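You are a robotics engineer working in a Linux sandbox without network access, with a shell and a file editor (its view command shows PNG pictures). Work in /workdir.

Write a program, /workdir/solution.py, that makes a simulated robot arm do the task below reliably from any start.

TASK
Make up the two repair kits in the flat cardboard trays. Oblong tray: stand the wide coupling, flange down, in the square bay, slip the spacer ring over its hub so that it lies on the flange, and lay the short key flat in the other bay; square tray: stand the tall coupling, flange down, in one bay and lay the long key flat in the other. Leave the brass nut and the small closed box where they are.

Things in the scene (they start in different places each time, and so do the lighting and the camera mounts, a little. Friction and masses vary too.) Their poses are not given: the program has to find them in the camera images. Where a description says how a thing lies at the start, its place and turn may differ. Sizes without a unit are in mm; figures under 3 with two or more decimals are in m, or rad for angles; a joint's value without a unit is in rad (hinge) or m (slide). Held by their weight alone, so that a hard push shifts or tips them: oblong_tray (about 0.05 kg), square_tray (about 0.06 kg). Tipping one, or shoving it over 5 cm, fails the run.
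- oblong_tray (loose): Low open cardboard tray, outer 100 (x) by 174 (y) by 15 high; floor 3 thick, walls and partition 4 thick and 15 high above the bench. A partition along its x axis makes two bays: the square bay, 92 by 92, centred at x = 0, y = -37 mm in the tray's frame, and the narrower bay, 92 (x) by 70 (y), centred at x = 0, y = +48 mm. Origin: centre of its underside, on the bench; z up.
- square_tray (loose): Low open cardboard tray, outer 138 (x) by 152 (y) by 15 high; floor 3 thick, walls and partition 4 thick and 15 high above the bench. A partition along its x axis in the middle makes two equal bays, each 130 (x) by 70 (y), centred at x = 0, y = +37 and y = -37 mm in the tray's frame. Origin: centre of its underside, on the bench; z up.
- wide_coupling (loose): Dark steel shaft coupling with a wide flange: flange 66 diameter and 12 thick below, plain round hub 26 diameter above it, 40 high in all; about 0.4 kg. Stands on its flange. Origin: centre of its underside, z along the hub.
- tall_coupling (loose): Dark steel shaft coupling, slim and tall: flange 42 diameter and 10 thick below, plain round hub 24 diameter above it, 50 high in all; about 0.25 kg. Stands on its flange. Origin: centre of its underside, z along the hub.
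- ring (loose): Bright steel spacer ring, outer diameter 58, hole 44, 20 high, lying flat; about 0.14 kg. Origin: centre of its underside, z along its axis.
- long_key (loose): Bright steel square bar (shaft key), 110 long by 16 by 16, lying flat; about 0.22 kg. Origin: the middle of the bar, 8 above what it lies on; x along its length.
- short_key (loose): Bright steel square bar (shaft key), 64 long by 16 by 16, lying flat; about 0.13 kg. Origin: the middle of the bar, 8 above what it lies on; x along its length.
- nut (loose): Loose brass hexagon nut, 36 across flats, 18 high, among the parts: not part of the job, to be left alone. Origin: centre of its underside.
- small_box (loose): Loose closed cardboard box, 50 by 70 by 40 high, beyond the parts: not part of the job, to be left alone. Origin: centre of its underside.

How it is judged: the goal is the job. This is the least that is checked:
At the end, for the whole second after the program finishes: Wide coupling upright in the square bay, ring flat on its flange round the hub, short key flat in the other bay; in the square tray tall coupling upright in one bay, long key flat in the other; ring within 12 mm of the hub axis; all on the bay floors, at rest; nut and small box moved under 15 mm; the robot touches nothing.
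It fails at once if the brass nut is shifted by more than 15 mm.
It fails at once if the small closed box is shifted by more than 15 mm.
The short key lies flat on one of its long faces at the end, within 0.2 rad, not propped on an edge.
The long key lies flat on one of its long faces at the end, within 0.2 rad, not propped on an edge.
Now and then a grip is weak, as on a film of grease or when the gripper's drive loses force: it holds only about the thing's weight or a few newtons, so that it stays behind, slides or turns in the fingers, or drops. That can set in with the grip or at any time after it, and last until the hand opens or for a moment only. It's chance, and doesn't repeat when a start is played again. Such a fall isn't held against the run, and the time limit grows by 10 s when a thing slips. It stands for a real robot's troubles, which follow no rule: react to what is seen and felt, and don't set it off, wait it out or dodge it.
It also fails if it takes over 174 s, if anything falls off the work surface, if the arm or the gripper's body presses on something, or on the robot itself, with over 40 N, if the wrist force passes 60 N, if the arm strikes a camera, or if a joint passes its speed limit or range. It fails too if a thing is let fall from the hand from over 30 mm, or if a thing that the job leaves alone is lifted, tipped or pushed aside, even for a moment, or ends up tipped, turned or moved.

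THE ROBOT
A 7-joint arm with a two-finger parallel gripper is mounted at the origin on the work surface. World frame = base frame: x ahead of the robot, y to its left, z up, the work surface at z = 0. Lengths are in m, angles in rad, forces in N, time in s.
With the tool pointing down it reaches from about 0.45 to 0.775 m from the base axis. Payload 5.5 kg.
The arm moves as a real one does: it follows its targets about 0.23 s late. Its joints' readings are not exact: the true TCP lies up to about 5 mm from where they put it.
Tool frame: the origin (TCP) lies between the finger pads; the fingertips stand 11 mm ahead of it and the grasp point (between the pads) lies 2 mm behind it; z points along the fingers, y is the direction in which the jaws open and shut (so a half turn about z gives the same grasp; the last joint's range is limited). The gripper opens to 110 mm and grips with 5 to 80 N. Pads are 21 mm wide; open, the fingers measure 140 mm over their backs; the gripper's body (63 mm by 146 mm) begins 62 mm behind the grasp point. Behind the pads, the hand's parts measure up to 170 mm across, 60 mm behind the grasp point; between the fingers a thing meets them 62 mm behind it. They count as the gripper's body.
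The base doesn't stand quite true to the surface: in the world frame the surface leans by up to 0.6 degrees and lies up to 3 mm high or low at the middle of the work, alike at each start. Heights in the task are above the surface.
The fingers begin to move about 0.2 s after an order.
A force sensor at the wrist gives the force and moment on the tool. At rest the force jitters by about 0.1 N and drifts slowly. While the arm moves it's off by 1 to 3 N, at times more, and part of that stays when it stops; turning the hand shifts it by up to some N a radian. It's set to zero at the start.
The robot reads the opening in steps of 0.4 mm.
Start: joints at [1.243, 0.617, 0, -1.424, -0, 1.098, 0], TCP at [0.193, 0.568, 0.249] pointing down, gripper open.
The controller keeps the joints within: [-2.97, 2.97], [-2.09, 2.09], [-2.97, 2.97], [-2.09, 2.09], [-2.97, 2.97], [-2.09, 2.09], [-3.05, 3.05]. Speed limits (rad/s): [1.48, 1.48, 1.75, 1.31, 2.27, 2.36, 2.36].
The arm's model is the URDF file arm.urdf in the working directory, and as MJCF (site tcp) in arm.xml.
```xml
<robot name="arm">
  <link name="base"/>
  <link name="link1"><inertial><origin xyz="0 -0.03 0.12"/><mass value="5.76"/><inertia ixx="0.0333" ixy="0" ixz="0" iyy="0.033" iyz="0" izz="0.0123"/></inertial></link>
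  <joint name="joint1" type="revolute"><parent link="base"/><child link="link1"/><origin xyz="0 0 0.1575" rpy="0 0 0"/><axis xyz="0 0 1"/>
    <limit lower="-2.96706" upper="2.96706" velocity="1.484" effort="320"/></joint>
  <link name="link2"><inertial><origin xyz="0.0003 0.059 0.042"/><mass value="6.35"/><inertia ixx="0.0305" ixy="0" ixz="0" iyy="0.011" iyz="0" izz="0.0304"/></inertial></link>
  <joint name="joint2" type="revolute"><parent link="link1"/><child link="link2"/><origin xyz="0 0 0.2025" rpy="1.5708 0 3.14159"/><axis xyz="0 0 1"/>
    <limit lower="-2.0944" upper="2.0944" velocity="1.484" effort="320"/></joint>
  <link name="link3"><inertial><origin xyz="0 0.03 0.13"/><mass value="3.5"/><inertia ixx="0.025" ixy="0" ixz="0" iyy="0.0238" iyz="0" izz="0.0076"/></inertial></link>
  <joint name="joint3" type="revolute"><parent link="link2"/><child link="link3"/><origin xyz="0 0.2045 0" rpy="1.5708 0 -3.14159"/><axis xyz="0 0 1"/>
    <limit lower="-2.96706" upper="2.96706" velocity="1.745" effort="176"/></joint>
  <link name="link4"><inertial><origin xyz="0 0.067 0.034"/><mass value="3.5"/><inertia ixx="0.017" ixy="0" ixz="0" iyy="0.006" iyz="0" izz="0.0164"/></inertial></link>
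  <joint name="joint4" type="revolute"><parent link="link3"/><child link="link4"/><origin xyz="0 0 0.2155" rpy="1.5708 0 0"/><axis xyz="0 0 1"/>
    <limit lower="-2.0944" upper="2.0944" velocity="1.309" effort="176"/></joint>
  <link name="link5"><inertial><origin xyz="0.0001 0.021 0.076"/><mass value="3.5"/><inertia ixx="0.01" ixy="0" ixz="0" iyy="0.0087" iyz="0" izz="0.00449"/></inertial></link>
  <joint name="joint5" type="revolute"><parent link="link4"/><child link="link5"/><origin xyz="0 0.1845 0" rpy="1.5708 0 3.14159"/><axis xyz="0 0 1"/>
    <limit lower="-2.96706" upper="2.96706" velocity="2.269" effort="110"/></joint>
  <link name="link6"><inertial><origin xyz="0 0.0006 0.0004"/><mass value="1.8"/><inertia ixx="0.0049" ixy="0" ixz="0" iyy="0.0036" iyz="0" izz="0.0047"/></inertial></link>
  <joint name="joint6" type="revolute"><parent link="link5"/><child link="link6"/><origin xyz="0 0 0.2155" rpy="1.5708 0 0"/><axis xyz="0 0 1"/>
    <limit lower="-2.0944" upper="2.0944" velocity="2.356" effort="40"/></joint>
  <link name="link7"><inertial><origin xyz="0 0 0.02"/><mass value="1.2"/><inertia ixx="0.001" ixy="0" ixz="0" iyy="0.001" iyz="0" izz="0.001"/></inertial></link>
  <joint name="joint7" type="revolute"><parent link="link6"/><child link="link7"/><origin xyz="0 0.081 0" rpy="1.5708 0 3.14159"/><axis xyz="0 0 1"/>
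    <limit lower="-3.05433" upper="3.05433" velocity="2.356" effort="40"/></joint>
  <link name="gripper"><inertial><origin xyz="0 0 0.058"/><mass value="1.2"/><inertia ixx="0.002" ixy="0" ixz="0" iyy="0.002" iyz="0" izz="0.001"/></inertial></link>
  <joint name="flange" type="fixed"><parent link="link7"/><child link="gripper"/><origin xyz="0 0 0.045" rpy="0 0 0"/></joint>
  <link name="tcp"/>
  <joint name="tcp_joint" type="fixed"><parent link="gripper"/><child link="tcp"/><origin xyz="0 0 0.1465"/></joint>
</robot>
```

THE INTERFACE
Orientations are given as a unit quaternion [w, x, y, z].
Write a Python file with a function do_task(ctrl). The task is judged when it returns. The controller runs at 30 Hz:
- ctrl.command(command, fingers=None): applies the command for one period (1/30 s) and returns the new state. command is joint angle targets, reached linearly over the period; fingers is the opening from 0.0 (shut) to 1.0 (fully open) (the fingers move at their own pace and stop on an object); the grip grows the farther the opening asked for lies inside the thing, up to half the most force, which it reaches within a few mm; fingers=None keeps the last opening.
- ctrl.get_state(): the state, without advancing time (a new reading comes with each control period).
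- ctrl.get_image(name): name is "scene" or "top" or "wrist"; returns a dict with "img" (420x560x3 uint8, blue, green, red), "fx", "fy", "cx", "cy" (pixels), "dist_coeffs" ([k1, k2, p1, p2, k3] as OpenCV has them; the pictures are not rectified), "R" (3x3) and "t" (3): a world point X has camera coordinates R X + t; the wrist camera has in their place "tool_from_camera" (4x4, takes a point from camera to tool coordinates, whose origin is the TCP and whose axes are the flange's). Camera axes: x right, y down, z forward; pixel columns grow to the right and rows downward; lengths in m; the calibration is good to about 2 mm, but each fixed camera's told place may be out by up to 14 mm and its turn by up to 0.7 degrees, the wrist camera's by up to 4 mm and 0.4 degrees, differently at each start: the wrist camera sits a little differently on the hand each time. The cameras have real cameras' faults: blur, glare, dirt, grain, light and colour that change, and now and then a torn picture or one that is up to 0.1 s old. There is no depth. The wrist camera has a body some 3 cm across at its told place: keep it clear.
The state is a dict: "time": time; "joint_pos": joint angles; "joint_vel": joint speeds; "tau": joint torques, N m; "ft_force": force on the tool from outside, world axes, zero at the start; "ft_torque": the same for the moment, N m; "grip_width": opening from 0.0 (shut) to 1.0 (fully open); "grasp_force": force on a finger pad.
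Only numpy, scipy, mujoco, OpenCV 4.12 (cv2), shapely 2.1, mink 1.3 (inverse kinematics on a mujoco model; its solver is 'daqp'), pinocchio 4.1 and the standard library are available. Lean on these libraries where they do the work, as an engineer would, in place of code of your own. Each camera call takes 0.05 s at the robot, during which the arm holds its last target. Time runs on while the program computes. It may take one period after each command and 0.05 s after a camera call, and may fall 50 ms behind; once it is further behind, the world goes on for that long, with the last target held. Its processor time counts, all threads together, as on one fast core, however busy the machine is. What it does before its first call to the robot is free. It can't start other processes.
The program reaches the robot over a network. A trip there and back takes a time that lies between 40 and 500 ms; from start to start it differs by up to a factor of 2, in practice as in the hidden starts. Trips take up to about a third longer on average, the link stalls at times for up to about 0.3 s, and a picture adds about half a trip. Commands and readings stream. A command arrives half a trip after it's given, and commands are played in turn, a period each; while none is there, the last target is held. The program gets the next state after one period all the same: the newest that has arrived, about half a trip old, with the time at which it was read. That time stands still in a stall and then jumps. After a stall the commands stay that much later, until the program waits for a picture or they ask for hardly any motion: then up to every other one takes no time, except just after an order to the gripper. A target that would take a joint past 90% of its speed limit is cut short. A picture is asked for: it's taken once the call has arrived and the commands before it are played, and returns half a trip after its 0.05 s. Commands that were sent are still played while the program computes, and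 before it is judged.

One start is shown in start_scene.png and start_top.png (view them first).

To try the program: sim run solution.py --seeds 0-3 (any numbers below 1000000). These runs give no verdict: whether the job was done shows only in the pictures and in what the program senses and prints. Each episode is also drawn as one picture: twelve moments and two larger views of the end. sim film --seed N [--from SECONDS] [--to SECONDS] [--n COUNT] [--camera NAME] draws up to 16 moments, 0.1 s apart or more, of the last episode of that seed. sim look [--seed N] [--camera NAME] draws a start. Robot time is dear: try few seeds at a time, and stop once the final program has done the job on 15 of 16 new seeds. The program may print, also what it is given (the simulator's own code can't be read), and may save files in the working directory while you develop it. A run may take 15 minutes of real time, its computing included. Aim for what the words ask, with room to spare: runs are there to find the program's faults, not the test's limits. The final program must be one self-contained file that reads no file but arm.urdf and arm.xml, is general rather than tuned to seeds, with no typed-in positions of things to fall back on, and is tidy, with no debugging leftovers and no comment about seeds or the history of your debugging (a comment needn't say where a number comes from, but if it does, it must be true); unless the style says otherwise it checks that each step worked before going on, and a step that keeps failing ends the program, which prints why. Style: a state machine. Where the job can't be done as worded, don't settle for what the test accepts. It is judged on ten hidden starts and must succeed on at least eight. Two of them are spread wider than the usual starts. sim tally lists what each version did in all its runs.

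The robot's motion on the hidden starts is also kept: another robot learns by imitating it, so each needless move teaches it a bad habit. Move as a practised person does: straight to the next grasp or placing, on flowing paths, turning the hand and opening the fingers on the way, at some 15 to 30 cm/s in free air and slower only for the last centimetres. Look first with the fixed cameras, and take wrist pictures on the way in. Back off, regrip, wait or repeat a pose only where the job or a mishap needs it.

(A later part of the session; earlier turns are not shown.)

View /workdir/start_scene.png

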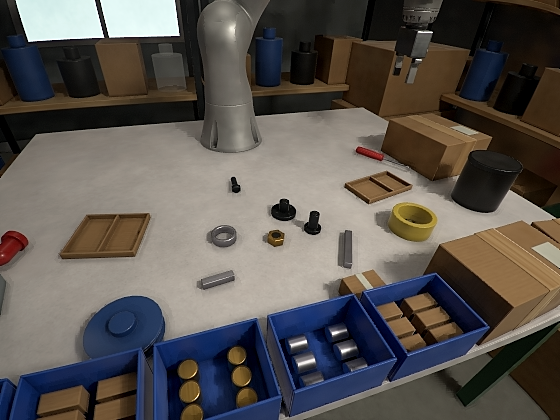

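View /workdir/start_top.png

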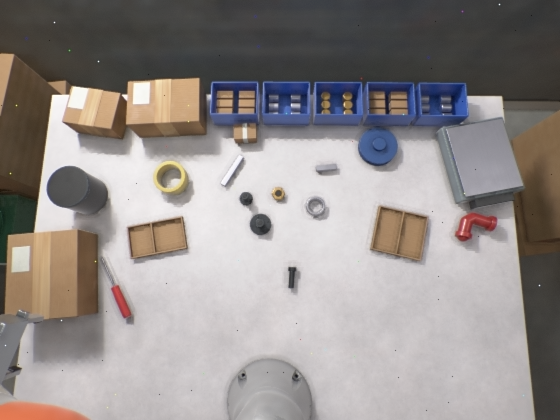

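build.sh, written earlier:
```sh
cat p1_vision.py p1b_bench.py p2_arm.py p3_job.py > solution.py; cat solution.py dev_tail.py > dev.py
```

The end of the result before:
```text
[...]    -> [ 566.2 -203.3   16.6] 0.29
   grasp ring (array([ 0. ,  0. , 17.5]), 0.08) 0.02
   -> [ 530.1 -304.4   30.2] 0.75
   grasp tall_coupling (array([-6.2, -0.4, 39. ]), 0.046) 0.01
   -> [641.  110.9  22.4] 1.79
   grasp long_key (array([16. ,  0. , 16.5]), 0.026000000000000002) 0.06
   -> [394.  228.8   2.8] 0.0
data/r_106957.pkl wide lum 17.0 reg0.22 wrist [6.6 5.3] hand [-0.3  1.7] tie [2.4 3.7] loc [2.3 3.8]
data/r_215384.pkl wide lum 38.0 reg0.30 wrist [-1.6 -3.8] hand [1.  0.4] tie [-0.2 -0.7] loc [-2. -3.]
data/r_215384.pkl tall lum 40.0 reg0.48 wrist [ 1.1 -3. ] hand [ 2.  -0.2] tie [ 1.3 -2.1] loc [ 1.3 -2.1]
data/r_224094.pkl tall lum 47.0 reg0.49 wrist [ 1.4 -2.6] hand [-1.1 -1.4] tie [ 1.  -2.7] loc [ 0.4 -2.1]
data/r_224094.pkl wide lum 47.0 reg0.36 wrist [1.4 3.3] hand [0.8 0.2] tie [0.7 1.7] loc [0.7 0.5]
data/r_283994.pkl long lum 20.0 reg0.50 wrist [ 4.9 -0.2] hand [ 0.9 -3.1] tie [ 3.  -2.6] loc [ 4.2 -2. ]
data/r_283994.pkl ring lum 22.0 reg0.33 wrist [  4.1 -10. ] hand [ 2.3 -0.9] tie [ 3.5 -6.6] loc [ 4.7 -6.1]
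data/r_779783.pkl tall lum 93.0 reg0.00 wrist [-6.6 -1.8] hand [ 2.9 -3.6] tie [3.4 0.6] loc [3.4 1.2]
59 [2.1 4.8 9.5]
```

```bash
cd /workdir && cat build.sh && wc -l p*.py solution.py && cat p1_vision.py p1b_bench.py
```

```bash
cd /workdir && cat p2_arm.py
```

```bash
cd /workdir && cat p3_job.py
```

```bash
cd /workdir && cat dev_tail.py; sim tally
```

```text
cat p1_vision.py p1b_bench.py p2_arm.py p3_job.py > solution.py; cat solution.py dev_tail.py > dev.py
cp dev.py drop.py; cat drops.txt >> drop.py
   576 p1_vision.py
   238 p1b_bench.py
   176 p2_arm.py
   417 p3_job.py
  1407 solution.py
  2814 total
"""Make up two repair kits: couplings, ring and keys go into their cardboard trays.

The fixed cameras give a first map of the bench.  The wrist camera refines it on the way in
to each grasp and placing, by fitting the edges of each thing's known shape.  A state machine
(class Job) takes the parts in turn, checks every step, and fetches again what has slipped.
"""
from collections import Counter, deque
from dataclasses import dataclass

import cv2
import mink
import mujoco
import numpy as np
import shapely
import shapely.affinity
from scipy.ndimage import maximum_filter
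from scipy.optimize import least_squares
from scipy.spatial.transform import Rotation

cv2.setNumThreads(1)

MM = 1e-3
DT = 1 / 30
MAX_OPENING = 110 * MM
TIP = 11 * MM                       # fingertips ahead of the TCP
PAD_WIDTH = 21 * MM
FINGER_THICKNESS = 15 * MM
FLOOR = 3 * MM                      # tray floor
WALL = 15 * MM                      # tray walls
WORK_AREA = (0.27, 0.86, -0.57, 0.57)   # x and y range searched for things
REACH = (0.36, 0.81)                # and their distance from the base axis


# ---------------------------------------------------------------- geometry

def pose(x=0.0, y=0.0, z=0.0, yaw=0.0):
    c, s = np.cos(yaw), np.sin(yaw)
    return np.array([[c, -s, 0, x], [s, c, 0, y], [0, 0, 1, z], [0, 0, 0, 1.0]])


def apply(T, points):
    return np.asarray(points) @ T[:3, :3].T + T[:3, 3]


def yaw_of(T):
    return np.arctan2(T[1, 0], T[0, 0])


def tilt_of(T):
    """The angle between a frame's z axis and straight up."""
    return np.arccos(np.clip(T[2, 2], -1, 1))


def distance(A, B):
    """The sideways distance between two poses."""
    return np.linalg.norm((A - B)[:2, 3])


def wrap(angle, period=2 * np.pi):
    return (angle + period / 2) % period - period / 2


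def turned(T, rotvec):
    """T turned about its own origin by a world-frame rotation vector."""
    out = T.copy()
    out[:3, :3] = cv2.Rodrigues(np.asarray(rotvec, float))[0] @ T[:3, :3]
    return out


def shifted(T, offset):
    out = T.copy()
    out[:len(offset), 3] += offset
    return out


def steps(half_range, step):
    n = int(round(half_range / step))
    return np.arange(-n, n + 1) * step


def grid(*axes):
    return np.stack(np.meshgrid(*axes, indexing="ij"), -1).reshape(-1, len(axes))


def ramp(value, low, high):
    return np.clip((value - low) / (high - low), 0, 1)


# ---------------------------------------------------------------- shapes (built in mm)

def line(a, b, step=4.0, weight=1.0):
    """Edge samples from a to b: rows of point, tangent (one sample long) and weight."""
    a, b = np.array(a, float), np.array(b, float)
    n = max(2, int(round(np.linalg.norm(b - a) / step)))
    along = (np.arange(n)[:, None] + 0.5) / n
    return np.c_[(a + along * (b - a)) * MM, np.tile((b - a) / n * MM, (n, 1)), np.full(n, weight)]


def loop(corners, z, step=4.0, weight=1.0):
    return np.vstack([line((*a, z), (*b, z), step, weight)
                      for a, b in zip(corners, np.roll(corners, -1, 0))])


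def rectangle(x0, x1, y0, y1):
    return np.array([(x0, y0), (x1, y0), (x1, y1), (x0, y1)], float)


def circle(radius, z, weight=1.0):
    n = int(2 * np.pi * radius / 4)
    a = np.arange(n) * 2 * np.pi / n
    c, s, length = np.cos(a), np.sin(a), 2 * np.pi * radius / n
    rows = np.c_[radius * c, radius * s, np.full(n, z), -length * s, length * c, 0 * a]
    return np.c_[rows * MM, np.full(n, weight)]


def box_geom(x0, x1, y0, y1, z0, z1, yaw=0.0):
    low, high = np.array([x0, y0, z0]) * MM, np.array([x1, y1, z1]) * MM
    centre = apply(pose(yaw=yaw), (low + high) / 2)
    return '<geom type="box" pos="%f %f %f" size="%f %f %f" euler="0 0 %f"/>' % (
        *centre, *(high - low) / 2, np.degrees(yaw))


def cylinder_geom(radius, z0, z1):
    return '<geom type="cylinder" pos="0 0 %f" size="%f %f"/>' % (
        (z0 + z1) / 2 * MM, radius * MM, (z1 - z0) / 2 * MM)


@dataclass
class Shape:
    """A thing's form, with its origin in the middle of its underside."""
    colour: str
    height: float
    footprint: shapely.Polygon
    fixed_edges: list               # edge samples; a negative weight marks where no edge belongs
    surface: np.ndarray             # points that show its colour
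    geoms: str                      # MJCF, for lines of sight
    symmetry: float = 0.0           # the turn that leaves it the same; 0 if it is round
    cylinders: tuple = ()           # radius, bottom and top of each round side

    def __post_init__(self):
        rim = np.array(self.footprint.buffer(12 * MM, quad_segs=2).exterior.segmentize(5 * MM).coords)
        self.surroundings = np.c_[rim, np.zeros(len(rim))]

    def edges(self, eye):
        """All edge samples, with the round sides' outlines as seen from eye."""
        parts = list(self.fixed_edges)
        for radius, z0, z1 in self.cylinders:
            reach = np.hypot(*eye[:2]) / MM
            if reach > radius:
                for side in (-1, 1):
                    a = np.arctan2(eye[1], eye[0]) + side * np.arccos(radius / reach)
                    x, y = radius * np.cos(a), radius * np.sin(a)
                    parts.append(line((x, y, z0), (x, y, z1)))
        return np.vstack(parts)


def disc(radius):
    return shapely.Point(0, 0).buffer(radius * MM)


def tray_shape(width, length, partition):
    x, y = width / 2, length / 2
    outer = rectangle(-x, x, -y, y)
    bays = [rectangle(4 - x, x - 4, 4 - y, partition - 2), rectangle(4 - x, x - 4, partition + 2, y - 4)]
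    walls = [(-x, 4 - x, -y, y), (x - 4, x, -y, y), (-x, x, -y, 4 - y), (-x, x, y - 4, y),
             (-x, x, partition - 2, partition + 2)]
    return Shape("card", WALL, shapely.Polygon(outer * MM),
                 [loop(outer, 15, 8), loop(outer, 0, 8)] + [loop(bay, 15, 8) for bay in bays],
                 loop(outer * 0.9, 15, 6)[:, :3],
                 box_geom(-x, x, -y, y, 0, 3) + "".join(box_geom(*w, 0, 15) for w in walls),
                 2 * np.pi if partition else np.pi)


def coupling_shape(flange, thickness, hub, height):
    r, h = flange / 2, hub / 2
    return Shape("dark", height * MM, disc(r), [circle(r, thickness), circle(r, 0), circle(h, height)],
                 np.vstack([circle(0.75 * r, thickness), circle(0.5 * h, height)])[:, :3],
                 cylinder_geom(r, 0, thickness) + cylinder_geom(h, thickness, height),
                 cylinders=((r, 0, thickness), (h, thickness, height)))


def ring_shape():
    staves = "".join(box_geom(22, 28.7, -4.5, 4.5, 0, 20, a) for a in np.arange(20) * np.pi / 10)
    edges = [circle(28.5, 20), circle(22, 20), circle(25.2, 20, -0.6), circle(28.5, 0, 0.5), circle(22, 0, 0.5)]
    return Shape("steel", 20 * MM, disc(29), edges, circle(25.5, 20)[:, :3], staves, cylinders=((28.5, 0, 20),))


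def key_shape(length):
    x = length / 2
    edges = []
    for s in (-1, 1):
        for z, weight in ((16, 1.0), (0, 0.6)):
            edges += [line((-x, 8 * s, z), (x, 8 * s, z), 5, weight),
                      line((s * x, -7, z), (s * x, 7, z), 3, weight * length / 36)]
        edges += [line((s * (x - 6), -6, 16), (s * (x - 6), 6, 16), 4, -0.5)]
        edges += [line((s * (x + 3), y, 16), (s * (x + 11), y, 16), 4, -0.7) for y in (-8, 8)]
    edges += [line((-x, 0, 16), (x, 0, 16), 6, -0.5)]
    return Shape("steel", 16 * MM, shapely.Polygon(rectangle(-x, x, -8, 8) * MM), edges,
                 loop(rectangle(5 - x, x - 5, -3, 3), 16)[:, :3], box_geom(-x, x, -8, 8, 0, 16), np.pi)


def nut_shape():
    a = np.arange(6) * np.pi / 3
    corners = 36 / np.sqrt(3) * np.c_[np.cos(a), np.sin(a)]
    return Shape("brass", 18 * MM, disc(21), [loop(corners, 18), loop(corners, 0), circle(10, 18)],
                 circle(14.5, 18)[:, :3], cylinder_geom(19, 0, 18), np.pi / 3)


SHAPES = {
    "oblong_tray": tray_shape(100, 174, 11),
    "square_tray": tray_shape(138, 152, 0),
    "wide_coupling": coupling_shape(66, 12, 26, 40),
    "nut": nut_shape(),
    "tall_coupling": coupling_shape(42, 10, 24, 50),
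    "ring": ring_shape(),
    "long_key": key_shape(110),
    "short_key": key_shape(64),
}
TRAYS = ("oblong_tray", "square_tray")
PARTS = tuple(name for name in SHAPES if name not in TRAYS + ("nut",))


def footprint(name, T):
    """The ground a thing covers."""
    corners = shapely.get_coordinates(SHAPES[name].footprint)
    points = np.vstack([np.c_[corners, np.zeros(len(corners))], SHAPES[name].surface])
    return shapely.multipoints(apply(T, points)[:, :2]).convex_hull


def hand_edges(width):
    """Edge samples of the palm, as measured in pictures, and the fingers, in the tool frame."""
    palm = rectangle(-23.5, 23.5, -72, 72)
    edges = [loop(palm, -65, 8), loop(palm, -134, 8, 0.5)] + [line((*c, -65), (*c, -134), 8) for c in palm]
    for s in (-1, 1):
        finger = rectangle(-10, 10, s * width / MM / 2, s * (width / MM / 2 + 14))
        edges += [loop(finger, 11, 4, 2.0)] + [line((*c, 11), (*c, -45), 6) for c in finger]
    return np.vstack(edges)


def hand_parts(tool, width):
    offset = (width + FINGER_THICKNESS) / 2
    return {"palm": tool, "left": tool @ pose(y=offset), "right": tool @ pose(y=-offset)}


def hand_points(opening):
    """Points on the two fingers, and on the gripper's body, camera and wrist, in the tool frame."""
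    x, y = np.linspace(-PAD_WIDTH / 2, PAD_WIDTH / 2, 7), opening / 2 + np.linspace(0, FINGER_THICKNESS, 5)
    finger = np.vstack([grid(x, y, [TIP]), grid(x[::3], y[::4], TIP - np.arange(1, 10) * 6 * MM)])
    body = np.vstack([grid(steps(32, 16), steps(85, 17), [-62]), grid([-32, 32], steps(85, 34), [-100, -140]),
                      grid([-92, -72], [-30, 10], [-105, -145]), grid([-55, 55], [-55, 55], [-200, -260])]) * MM
    return np.vstack([finger, finger * (1, -1, 1)]), body


class Solids:
    """A MuJoCo scene of the things and the robot, for lines of sight, clearances and rest poses."""
    ROBOT = {
        "palm": box_geom(-23.5, 23.5, -72, 72, -134, -65),
        "left": box_geom(-10.5, 10.5, -7.5, 7.5, -64, 11),
        "right": box_geom(-10.5, 10.5, -7.5, 7.5, -64, 11),
        "link3": cylinder_geom(85, -250, 290),
        "link5": cylinder_geom(80, -250, 290),
        "link7": cylinder_geom(60, -150, 45),
    }

    def __init__(self):
        bodies = {**{name: shape.geoms for name, shape in SHAPES.items()}, **self.ROBOT}
        self.model = self.build("".join('<body name="%s" mocap="true">%s</body>' % b for b in bodies.items()))
        self.data = mujoco.MjData(self.model)

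    @staticmethod
    def build(bodies):
        return mujoco.MjModel.from_xml_string("<mujoco><worldbody>%s</worldbody></mujoco>" % bodies)

    def arrange(self, poses):
        self.data.mocap_pos[:] = (0, 0, -10)
        for name, T in poses.items():
            i = self.model.body(name).mocapid[0]
            self.data.mocap_pos[i] = T[:3, 3]
            mujoco.mju_mat2Quat(self.data.mocap_quat[i], T[:3, :3].ravel())
        mujoco.mj_kinematics(self.model, self.data)

    def geoms(self, name):
        body = self.model.body(name)
        return range(body.geomadr[0], body.geomadr[0] + body.geomnum[0])

    def visible(self, eye, points, poses):
        self.arrange(poses)
        rays = points - eye
        lengths = np.linalg.norm(rays, axis=1)
        hit = np.zeros(1, np.int32)
        free = np.array([mujoco.mj_ray(self.model, self.data, eye, ray, None, 1, -1, hit)
                         for ray in rays / lengths[:, None]])
        return (free < 0) | (free > lengths - 2 * MM)

    def clearance(self, points, poses):
        """The least distance from the points to the things, tray floors aside."""
        self.arrange(poses)
        least = np.inf
        for g in (g for name in poses for g in self.geoms(name)[name in TRAYS:]):
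            local = np.abs((points - self.data.geom_xpos[g]) @ self.data.geom_xmat[g].reshape(3, 3))
            size = self.model.geom_size[g]
            if self.model.geom_type[g] == mujoco.mjtGeom.mjGEOM_CYLINDER:
                local, size = np.c_[np.hypot(local[:, 0], local[:, 1]), local[:, 2]], size[:2]
            least = min(least, np.linalg.norm(np.maximum(local - size, 0), axis=1).min())
        return least

    def rest_poses(self, name, starts, others):
        """Where a thing comes to rest, lowered from each start pose onto the bench and the others."""
        fixed = "".join('<body pos="%f %f %f" xyaxes="%f %f %f %f %f %f">%s</body>'
                        % (*T[:3, 3], *T[:3, 0], *T[:3, 1], SHAPES[n].geoms) for n, T in others.items())
        model = self.build('<geom type="plane" size="2 2 1"/>%s<body><freejoint/>%s</body>'
                           % (fixed, SHAPES[name].geoms))
        model.opt.integrator = mujoco.mjtIntegrator.mjINT_IMPLICITFAST
        model.dof_damping[:] = model.body_mass[-1] * np.repeat([40, 0.01], 3)
        data = mujoco.MjData(model)
        for T in starts:
            mujoco.mj_resetData(model, data)
            data.qpos[:3] = T[:3, 3]
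            mujoco.mju_mat2Quat(data.qpos[3:], T[:3, :3].ravel())
            mujoco.mj_forward(model, data)
            while data.ncon:
                data.qpos[2] += 2 * MM
                mujoco.mj_forward(model, data)
            mujoco.mj_step(model, data, 200)
            rest = pose(*data.qpos[:3])
            rest[:3, :3] = data.xmat[-1].reshape(3, 3)
            yield right_side_up(name, rest)


def right_side_up(name, T):
    """The same pose of a key or the ring, but with the face that is lowest as its underside."""
    if SHAPES[name].colour != "steel":
        return T
    middle = pose(z=SHAPES[name].height / 2)
    rolls = np.arange(4) * np.pi / 2 if SHAPES[name].symmetry else (0.0, np.pi)
    return max((T @ turned(middle, (a, 0, 0)) @ np.linalg.inv(middle) for a in rolls), key=lambda P: P[2, 2])


SOLIDS = Solids()


# ---------------------------------------------------------------- vision

def sample(image, uv):
    uv = np.ascontiguousarray(uv, np.float32)
    return cv2.remap(image, uv if uv.ndim == 3 else uv[None], None, cv2.INTER_LINEAR)


def edge_field(log_image):
    """Edge strength times the cosine and sine of twice the edge normal's angle."""
    mix = np.array([[0.3, 0.4, 0.3], [1.2, 0, -1.2], [-0.6, 1.2, -0.6]], np.float32)
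    channels = cv2.GaussianBlur(cv2.transform(log_image, mix), (0, 0), 0.7)
    gx, gy = (cv2.Sobel(channels, cv2.CV_32F, i, 1 - i, scale=1 / 8) for i in (1, 0))
    total = np.ones((1, 3), np.float32)
    xx, xy, yy = (cv2.transform(a * b, total) for a, b in ((gx, gx), (gx, gy), (gy, gy)))
    power = xx + yy + 1e-9
    size = np.sqrt(power)
    noise = 2 * np.median(size[::4, ::4]) + 0.008
    crest = np.minimum(size / cv2.dilate(size, np.ones((3, 3), np.uint8)), 1) ** 2
    strength = crest * size / (size + noise) / power
< truncated lines 369-543 >
...nt)
        half = np.abs(cells).max()
        kernel = np.zeros((2 * half + 1, 2 * half + 1), "f4")
        np.add.at(kernel, tuple(cells.T + half), 1 / len(points))
        return cv2.filter2D(image, -1, kernel)

    def fill(self, name, yaws, in_the_open):
        """For every yaw and cell, how well a thing's colour fills just its footprint there."""
        shape = SHAPES[name]
        present = busy = self.view.likeness(self.log, shape.colour).astype("f4")
        if shape.colour != "card":
            present = busy = present * self.stands_out
            if in_the_open:
                busy = np.maximum(present, 0.6 * self.stands_out) + 1.5 * self.solid
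        return self.allowed * np.array([self.mean_over(present, shape.surface, yaw)
                                        - self.mean_over(busy, shape.surroundings, yaw) for yaw in yaws])


def candidates(plans, name, count, taken, near=None):
    """The likeliest poses of a thing outside the taken ground, each with its fill.

    It lies in the open, unless a pose is given near which it went astray.
    """
    yaws = np.arange(18) * np.pi / 18 if SHAPES[name].symmetry >= np.pi else [0.0]
    fill = np.mean([plan.fill(name, yaws, near is None) for plan in plans], axis=0)
    best, which = fill.max(0), fill.argmax(0)
    if near is not None:
        best = best / (1 + ((plans[0].points[..., :2] - near[:2, 3]) ** 2).sum(2) / 0.25 ** 2)
    peaks = np.argwhere((best == maximum_filter(best, 11)) & (best > 0.03))
    found = [(pose(*plans[0].points[i, j, :2], 0.0, yaws[which[i, j]]), best[i, j])
             for i, j in peaks[np.argsort(-best[tuple(peaks.T)])]]
    found = [(T, f) for T, f in found if not taken.intersects(shapely.Point(T[:2, 3]))][:count]
    found = [(T, f) for T, f in found if f > 0.4 * found[0][1]]
    if name == "square_tray":       # too nearly square for its fill to tell which way it lies
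        found += [(T @ pose(yaw=np.pi / 2), f) for T, f in found]
    return found


def fixed_view(picture):
    camera_from_world = np.eye(4)
    camera_from_world[:3, :3], camera_from_world[:3, 3] = picture["R"], picture["t"]
    return View(picture, np.linalg.inv(camera_from_world))


# ---------------------------------------------------------------- the map of the bench

def bench_height(xy):
    """The bench in the arm's frame: a plane through touches with the fingertips."""
    return 2.1 * MM - 0.0035 * (xy[0] - 0.45) - 0.0048 * xy[1]


def in_place(*views):
    return [(view, 1.0, np.zeros(3)) for view in views]


class Bench:
    """Where things are.

    The fixed cameras make a map, in the top camera's idea of the world with the bench at z = 0.
    Sightings with the wrist camera, and of the hand, tie the map to the frame the arm moves in.
    """

    def __init__(self, top, scene):
        self.top, self.scene = top, scene
        self.mapped = {}        # map poses of the things that fixed views show
        self.put = {}           # arm-frame poses of the things put down since
        self.ties = []          # each a place, the offset from map to arm there, and its error
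        self.misses = []        # each a part and a map pose where the fingers closed on nothing
        plans, taken, landmarks = [Plan(top)], shapely.Polygon(), []
        for name in SHAPES:
            rated = []
            for T, fill in candidates(plans, name, 2 if name in TRAYS else 3, taken):
                if len(plans) == 1:
                    T, first = fit(in_place(top), name, T, 14 * MM, 0.15)
                    U, second = fit(in_place(scene), name, T, 44 * MM, 0.03)
                    rated.append((fill * first * second, T, U))
                else:
                    T, score = fit(in_place(top, scene), name, T, 12 * MM, 0.15)
                    stray = distance(T, self.mapped["wide_coupling"])
                    rated.append((fill * score / (1 + (stray / 0.45) ** 4), T, T))
            if not rated:
                continue
            _, T, U = max(rated, key=lambda r: r[0])
            if name == "oblong_tray":
                if top.partition_evidence(T) + scene.partition_evidence(U) < 0:
                    T, U = turned(T, (0, 0, np.pi)), turned(U, (0, 0, np.pi))
                T, U = (fit(in_place(v), name, P, 4 * MM, 0.03)[0] for v, P in ((top, T), (scene, U)))
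            self.mapped[name] = T
            taken = taken | footprint(name, T).buffer(12 * MM)
            landmarks.append((T[:3, 3], U[:3, 3]))
            if name == "wide_coupling":
                self.align_scene(*np.array(landmarks).transpose(1, 0, 2))
                plans.append(Plan(scene))
        self.mapped_clutter = plans[0].clutter(taken.buffer(6 * MM))
        # Each view is kept with the names of the things that have not moved since.
        self.fixed_views = [(top, set(self.mapped)), (scene, set(self.mapped))]
        self.wrist_views = []

    def align_scene(self, true, seen):
        """Correct the scene camera's pose so that it sees points where the top camera does."""
        scene, lift = self.scene, np.array([0, 0, 10 * MM])
        told, pixels = scene.world_from_camera, scene.project(seen + lift)

        def residuals(x):
            scene.place(shifted(turned(told, x[:3]), x[3:]))
            return np.r_[(scene.project(true + lift) - pixels).ravel() / 0.4, x[:3] / 0.008, x[3:] / (12 * MM)]

        residuals(least_squares(residuals, np.zeros(6), x_scale=0.01).x)

    def tie(self, xy):
        """The offset from the map to the arm's frame at a place, and its error (a Gaussian process)."""
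        places = np.array([xy[:2]] + [t[0] for t in self.ties]) - (0.55, 0.0)
        apart = np.linalg.norm(places[:, None] - places, axis=2)
        K = (13 * MM) ** 2 + 0.01 ** 2 * places @ places.T + (2 * MM) ** 2 * np.exp(-(apart / 0.2) ** 2)
        gain = np.linalg.solve(K[1:, 1:] + np.diag([t[2] ** 2 for t in self.ties]), K[1:, 0])
        offset = gain @ np.reshape([t[1] for t in self.ties], (-1, 2))
        return np.r_[offset, bench_height(xy)], np.sqrt(K[0, 0] - gain @ K[1:, 0])

    def to_arm(self, T):
        return shifted(T, self.tie(T[:2, 3])[0])

    def to_map(self, T):
        return shifted(T, -self.tie(T[:2, 3])[0])

    def poses(self, without=()):
        """Arm-frame poses of the things."""
        poses = {**{name: self.to_arm(T) for name, T in self.mapped.items()}, **self.put}
        return {name: T for name, T in poses.items() if name not in without}

    def clutter(self, xy, tall=False):
        """The ground covered by unlisted things near a place; big ones count as tall."""
        clutter = self.mapped_clutter
        if tall:
            x0, x1, y0, y1 = WORK_AREA
            inside = shapely.box(x0, y0, x1, y1).buffer(-10 * MM)
            clutter = shapely.union_all([blob for blob in shapely.get_parts(clutter)
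                                         if blob.area > 0.016 or not inside.contains(blob)])
        return shapely.affinity.translate(clutter, *self.tie(xy)[0][:2])

    def moved(self, name, T=None):
        """Note that a thing has left its place, for the arm-frame pose T if it is known."""
        self.mapped.pop(name, None)
        self.put.pop(name, None)
        if T is not None:
            self.put[name] = T
        for _, unmoved in self.fixed_views + self.wrist_views:
            unmoved.discard(name)

    def add_tie(self, place, evidence, sign, error_for):
        """Find the sideways shift with the most evidence, and take it as a correction of the tie."""
        offset, error = self.tie(place)
        shift, reach = np.zeros(3), min(3 * error + 3 * MM, 44 * MM)
        for step, soft in ((2 * MM, True), (0.5 * MM, False)):
            offsets = shift + grid(steps(reach, step), steps(reach, step), [0.0])
            scores = evidence(offsets, soft)
            best = np.argmax(scores - 0.01 * (offsets ** 2).sum(1) / (error + 2 * MM) ** 2)
            shift, reach = offsets[best], 1.5 * step
        if scores[best] > 0.15:
            surprise = max(0.0, np.linalg.norm(shift) - 2.5 * error)
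            self.ties.append((place, (offset + sign * shift)[:2], np.hypot(error_for(scores[best]), surprise / 2)))
        return float(scores[best])

    def add_wrist_view(self, view, xy):
        """Tie the map to a wrist view of the things near a place.  Returns the evidence found."""
        self.wrist_views.append((view, set(self.poses())))
        sightings = []
        for name, T in self.poses(without=self.put).items():
            weight = (2.0 if name in TRAYS else 1.0) / (1 + (np.linalg.norm(T[:2, 3] - xy) / 0.15) ** 2)
            edges, share = view.seen_edges(name, T, self.put) if weight > 0.2 else (None, 0.0)
            if share > 0.3:
                sightings.append((edges, T, weight * share))
        if not sightings:
            return 0.0
        place = np.average([T[:2, 3] for _, T, _ in sightings], axis=0, weights=[s[2] for s in sightings])
        return self.add_tie(
            place, lambda offsets, soft: sum(w * view.match(e, T, offsets, soft) for e, T, w in sightings),
            1, lambda score: 0.7 * MM + 0.8 * MM / score)

    def add_hand_view(self, picture, width):
        """Tie the map to the hand as the scene camera sees it."""
        tool = picture["tool"]
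        view, T = View(picture, self.scene.world_from_camera), self.to_map(tool)
        edges = hand_edges(width)
        edges = edges[view.sees(apply(T, edges[:, :3]), hand_parts(T, width))]
        if len(edges) > 30:
            self.add_tie(tool[:2, 3], lambda offsets, soft: view.match(edges, T, offsets, soft),
                         -1, lambda score: 1.2 * MM / score)

    def locate(self, name, reach, swing=0.1):
        """Fit a thing in the views that still show it as it is, the newest counting most."""
        others = self.poses()
        T = others.pop(name)
        others = {n: P for n, P in others.items() if n in self.put and distance(P, T) < 0.1}
        wrist = [view for view, unmoved in self.wrist_views
                 if name in unmoved and np.linalg.norm(view.eye[:2] - T[:2, 3]) < 0.25][-3:]
        fixed = [view for view, unmoved in self.fixed_views if name in unmoved][-2:]
        return fit([(view, 2.0 if view is wrist[-1] else 0.7, np.zeros(3)) for view in wrist]
                   + [(view, 1.0, -self.tie(T[:2, 3])[0]) for view in fixed],
                   name, T, reach, swing, others, doubt=reach / 2)

    def review(self, pictures, robot, lost):
        """Bring the map up to date from new top and scene pictures.

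        lost gives the parts whose place is in doubt, each with the arm-frame pose it was last in.
        Returns the parts that could not be found.
        """
        robot = {name: self.to_map(T) for name, T in robot.items()}
        views = [View(p, old.world_from_camera, robot) for p, old in zip(pictures, (self.top, self.scene))]
        sources = in_place(*views)
        poses = {name: self.to_map(T) for name, T in self.poses(without=lost).items()}
        doubtful = {name: self.to_map(T) for name, T in lost.items()}
        changed = {}
        for name, T in poses.items():
            others = {n: P for n, P in poses.items() if n != name and distance(P, T) < 0.15}
            U, score = fit(sources, name, T, 14 * MM, 0.12, others)
            if name in PARTS and score and score < 0.2:     # a score of 0: hidden from both cameras
                doubtful[name] = T
            elif score > 0.2 and footprint(name, U).hausdorff_distance(footprint(name, T)) > 5 * MM:
                if score > 1.3 * fit(sources, name, T, 2 * MM, 0.02, others)[1]:
                    changed[name] = U
        poses.update(changed)
        plans, missing = [Plan(view) for view in views] if doubtful else [], []
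        for name, last in doubtful.items():
            before = poses.pop(name, None)
            T = self.search(name, last, before, plans, poses)
            if T is None:
                missing.append(name)
                self.moved(name)
                continue
            poses[name] = T
            if T is not before:
                changed[name] = T
        for name, T in changed.items():
            self.moved(name)
            self.mapped[name] = T
        self.fixed_views += [(view, set(poses)) for view in views]
        return missing

    def search(self, name, last, before, plans, others):
        """The map pose of a part last seen at last, however it now lies.  Keeps before unless bettered."""
        sources = in_place(*(plan.view for plan in plans))
        mates = {"ring": "wide_coupling", "wide_coupling": "ring"}
        taken = shapely.union_all(
            [footprint(n, T).buffer(3 * MM) for n, T in others.items() if n not in TRAYS and n != mates.get(name)]
            + [self.mapped_clutter])

        def near(T):
            return {n: P for n, P in others.items() if distance(P, T) < 0.18}

        def rated(T, score):
            colour = max(view.colour_score(name, T, near(T)) for view, _, _ in sources)
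            free = not taken.intersects(shapely.Point(T[:2, 3]))
            likely = (1.0 if tilt_of(T) < 0.05 else 0.9) / (1 + (distance(T, last) / 0.35) ** 2)
            likely *= 0.7 ** sum(n == name and distance(P, T) < 8 * MM for n, P in self.misses)
            return score * (0.3 + 0.7 * colour) * free * likely, T

        found = []
        for spot in [T for T, _ in candidates(plans, name, 3, taken, last)] + [pose(*last[:2, 3], 0, yaw_of(last))]:
            starts = [shifted(spot, 9 * MM * np.array(d)) for d in ((0, 0), (1, 0), (-1, 0), (0, 1), (0, -1))]
            guesses = []
            for T in SOLIDS.rest_poses(name, starts, near(spot)):
                if all(np.abs(T - P)[:3, 2].max() > 0.1 or abs(T - P)[2, 3] > 2 * MM for P in guesses):
                    guesses.append(T)
            if name.endswith("coupling"):
                radius = SHAPES[name].footprint.bounds[2]
                on_side = turned(pose(x=-SHAPES[name].height / 3, z=radius + 2 * MM), (0, 1.7, 0))
                guesses += [spot @ pose(yaw=a) @ on_side for a in np.arange(8) * np.pi / 4]
            found += [rated(*fit(sources, name, T, 16 * MM, 0.4 if tilt_of(T) > 0.2 else 0.2, near(T)))
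                      for T in guesses]
        found.sort(key=lambda f: -f[0])
        tumbled = [T for _, T in found if tilt_of(T) >= 0.05][:4]
        found = [f for f in found if tilt_of(f[1]) < 0.05]
        found += [rated(*fit_freely(sources, name, T, near(T))) for T in tumbled]
        if before is not None:
            found.append((1.4 * rated(*fit(sources, name, before, 4 * MM, 0.05, near(before)))[0], before))
        rating, T = max(found, key=lambda f: f[0], default=(0.0, None))
        if T is before or rating < 0.15:
            return before if rating > 0.08 else None
        rest = next(SOLIDS.rest_poses(name, [T], near(T)))
        return rest if np.abs(rest - T)[:3, :3].max() < 0.2 and distance(rest, T) < 4 * MM else T
```

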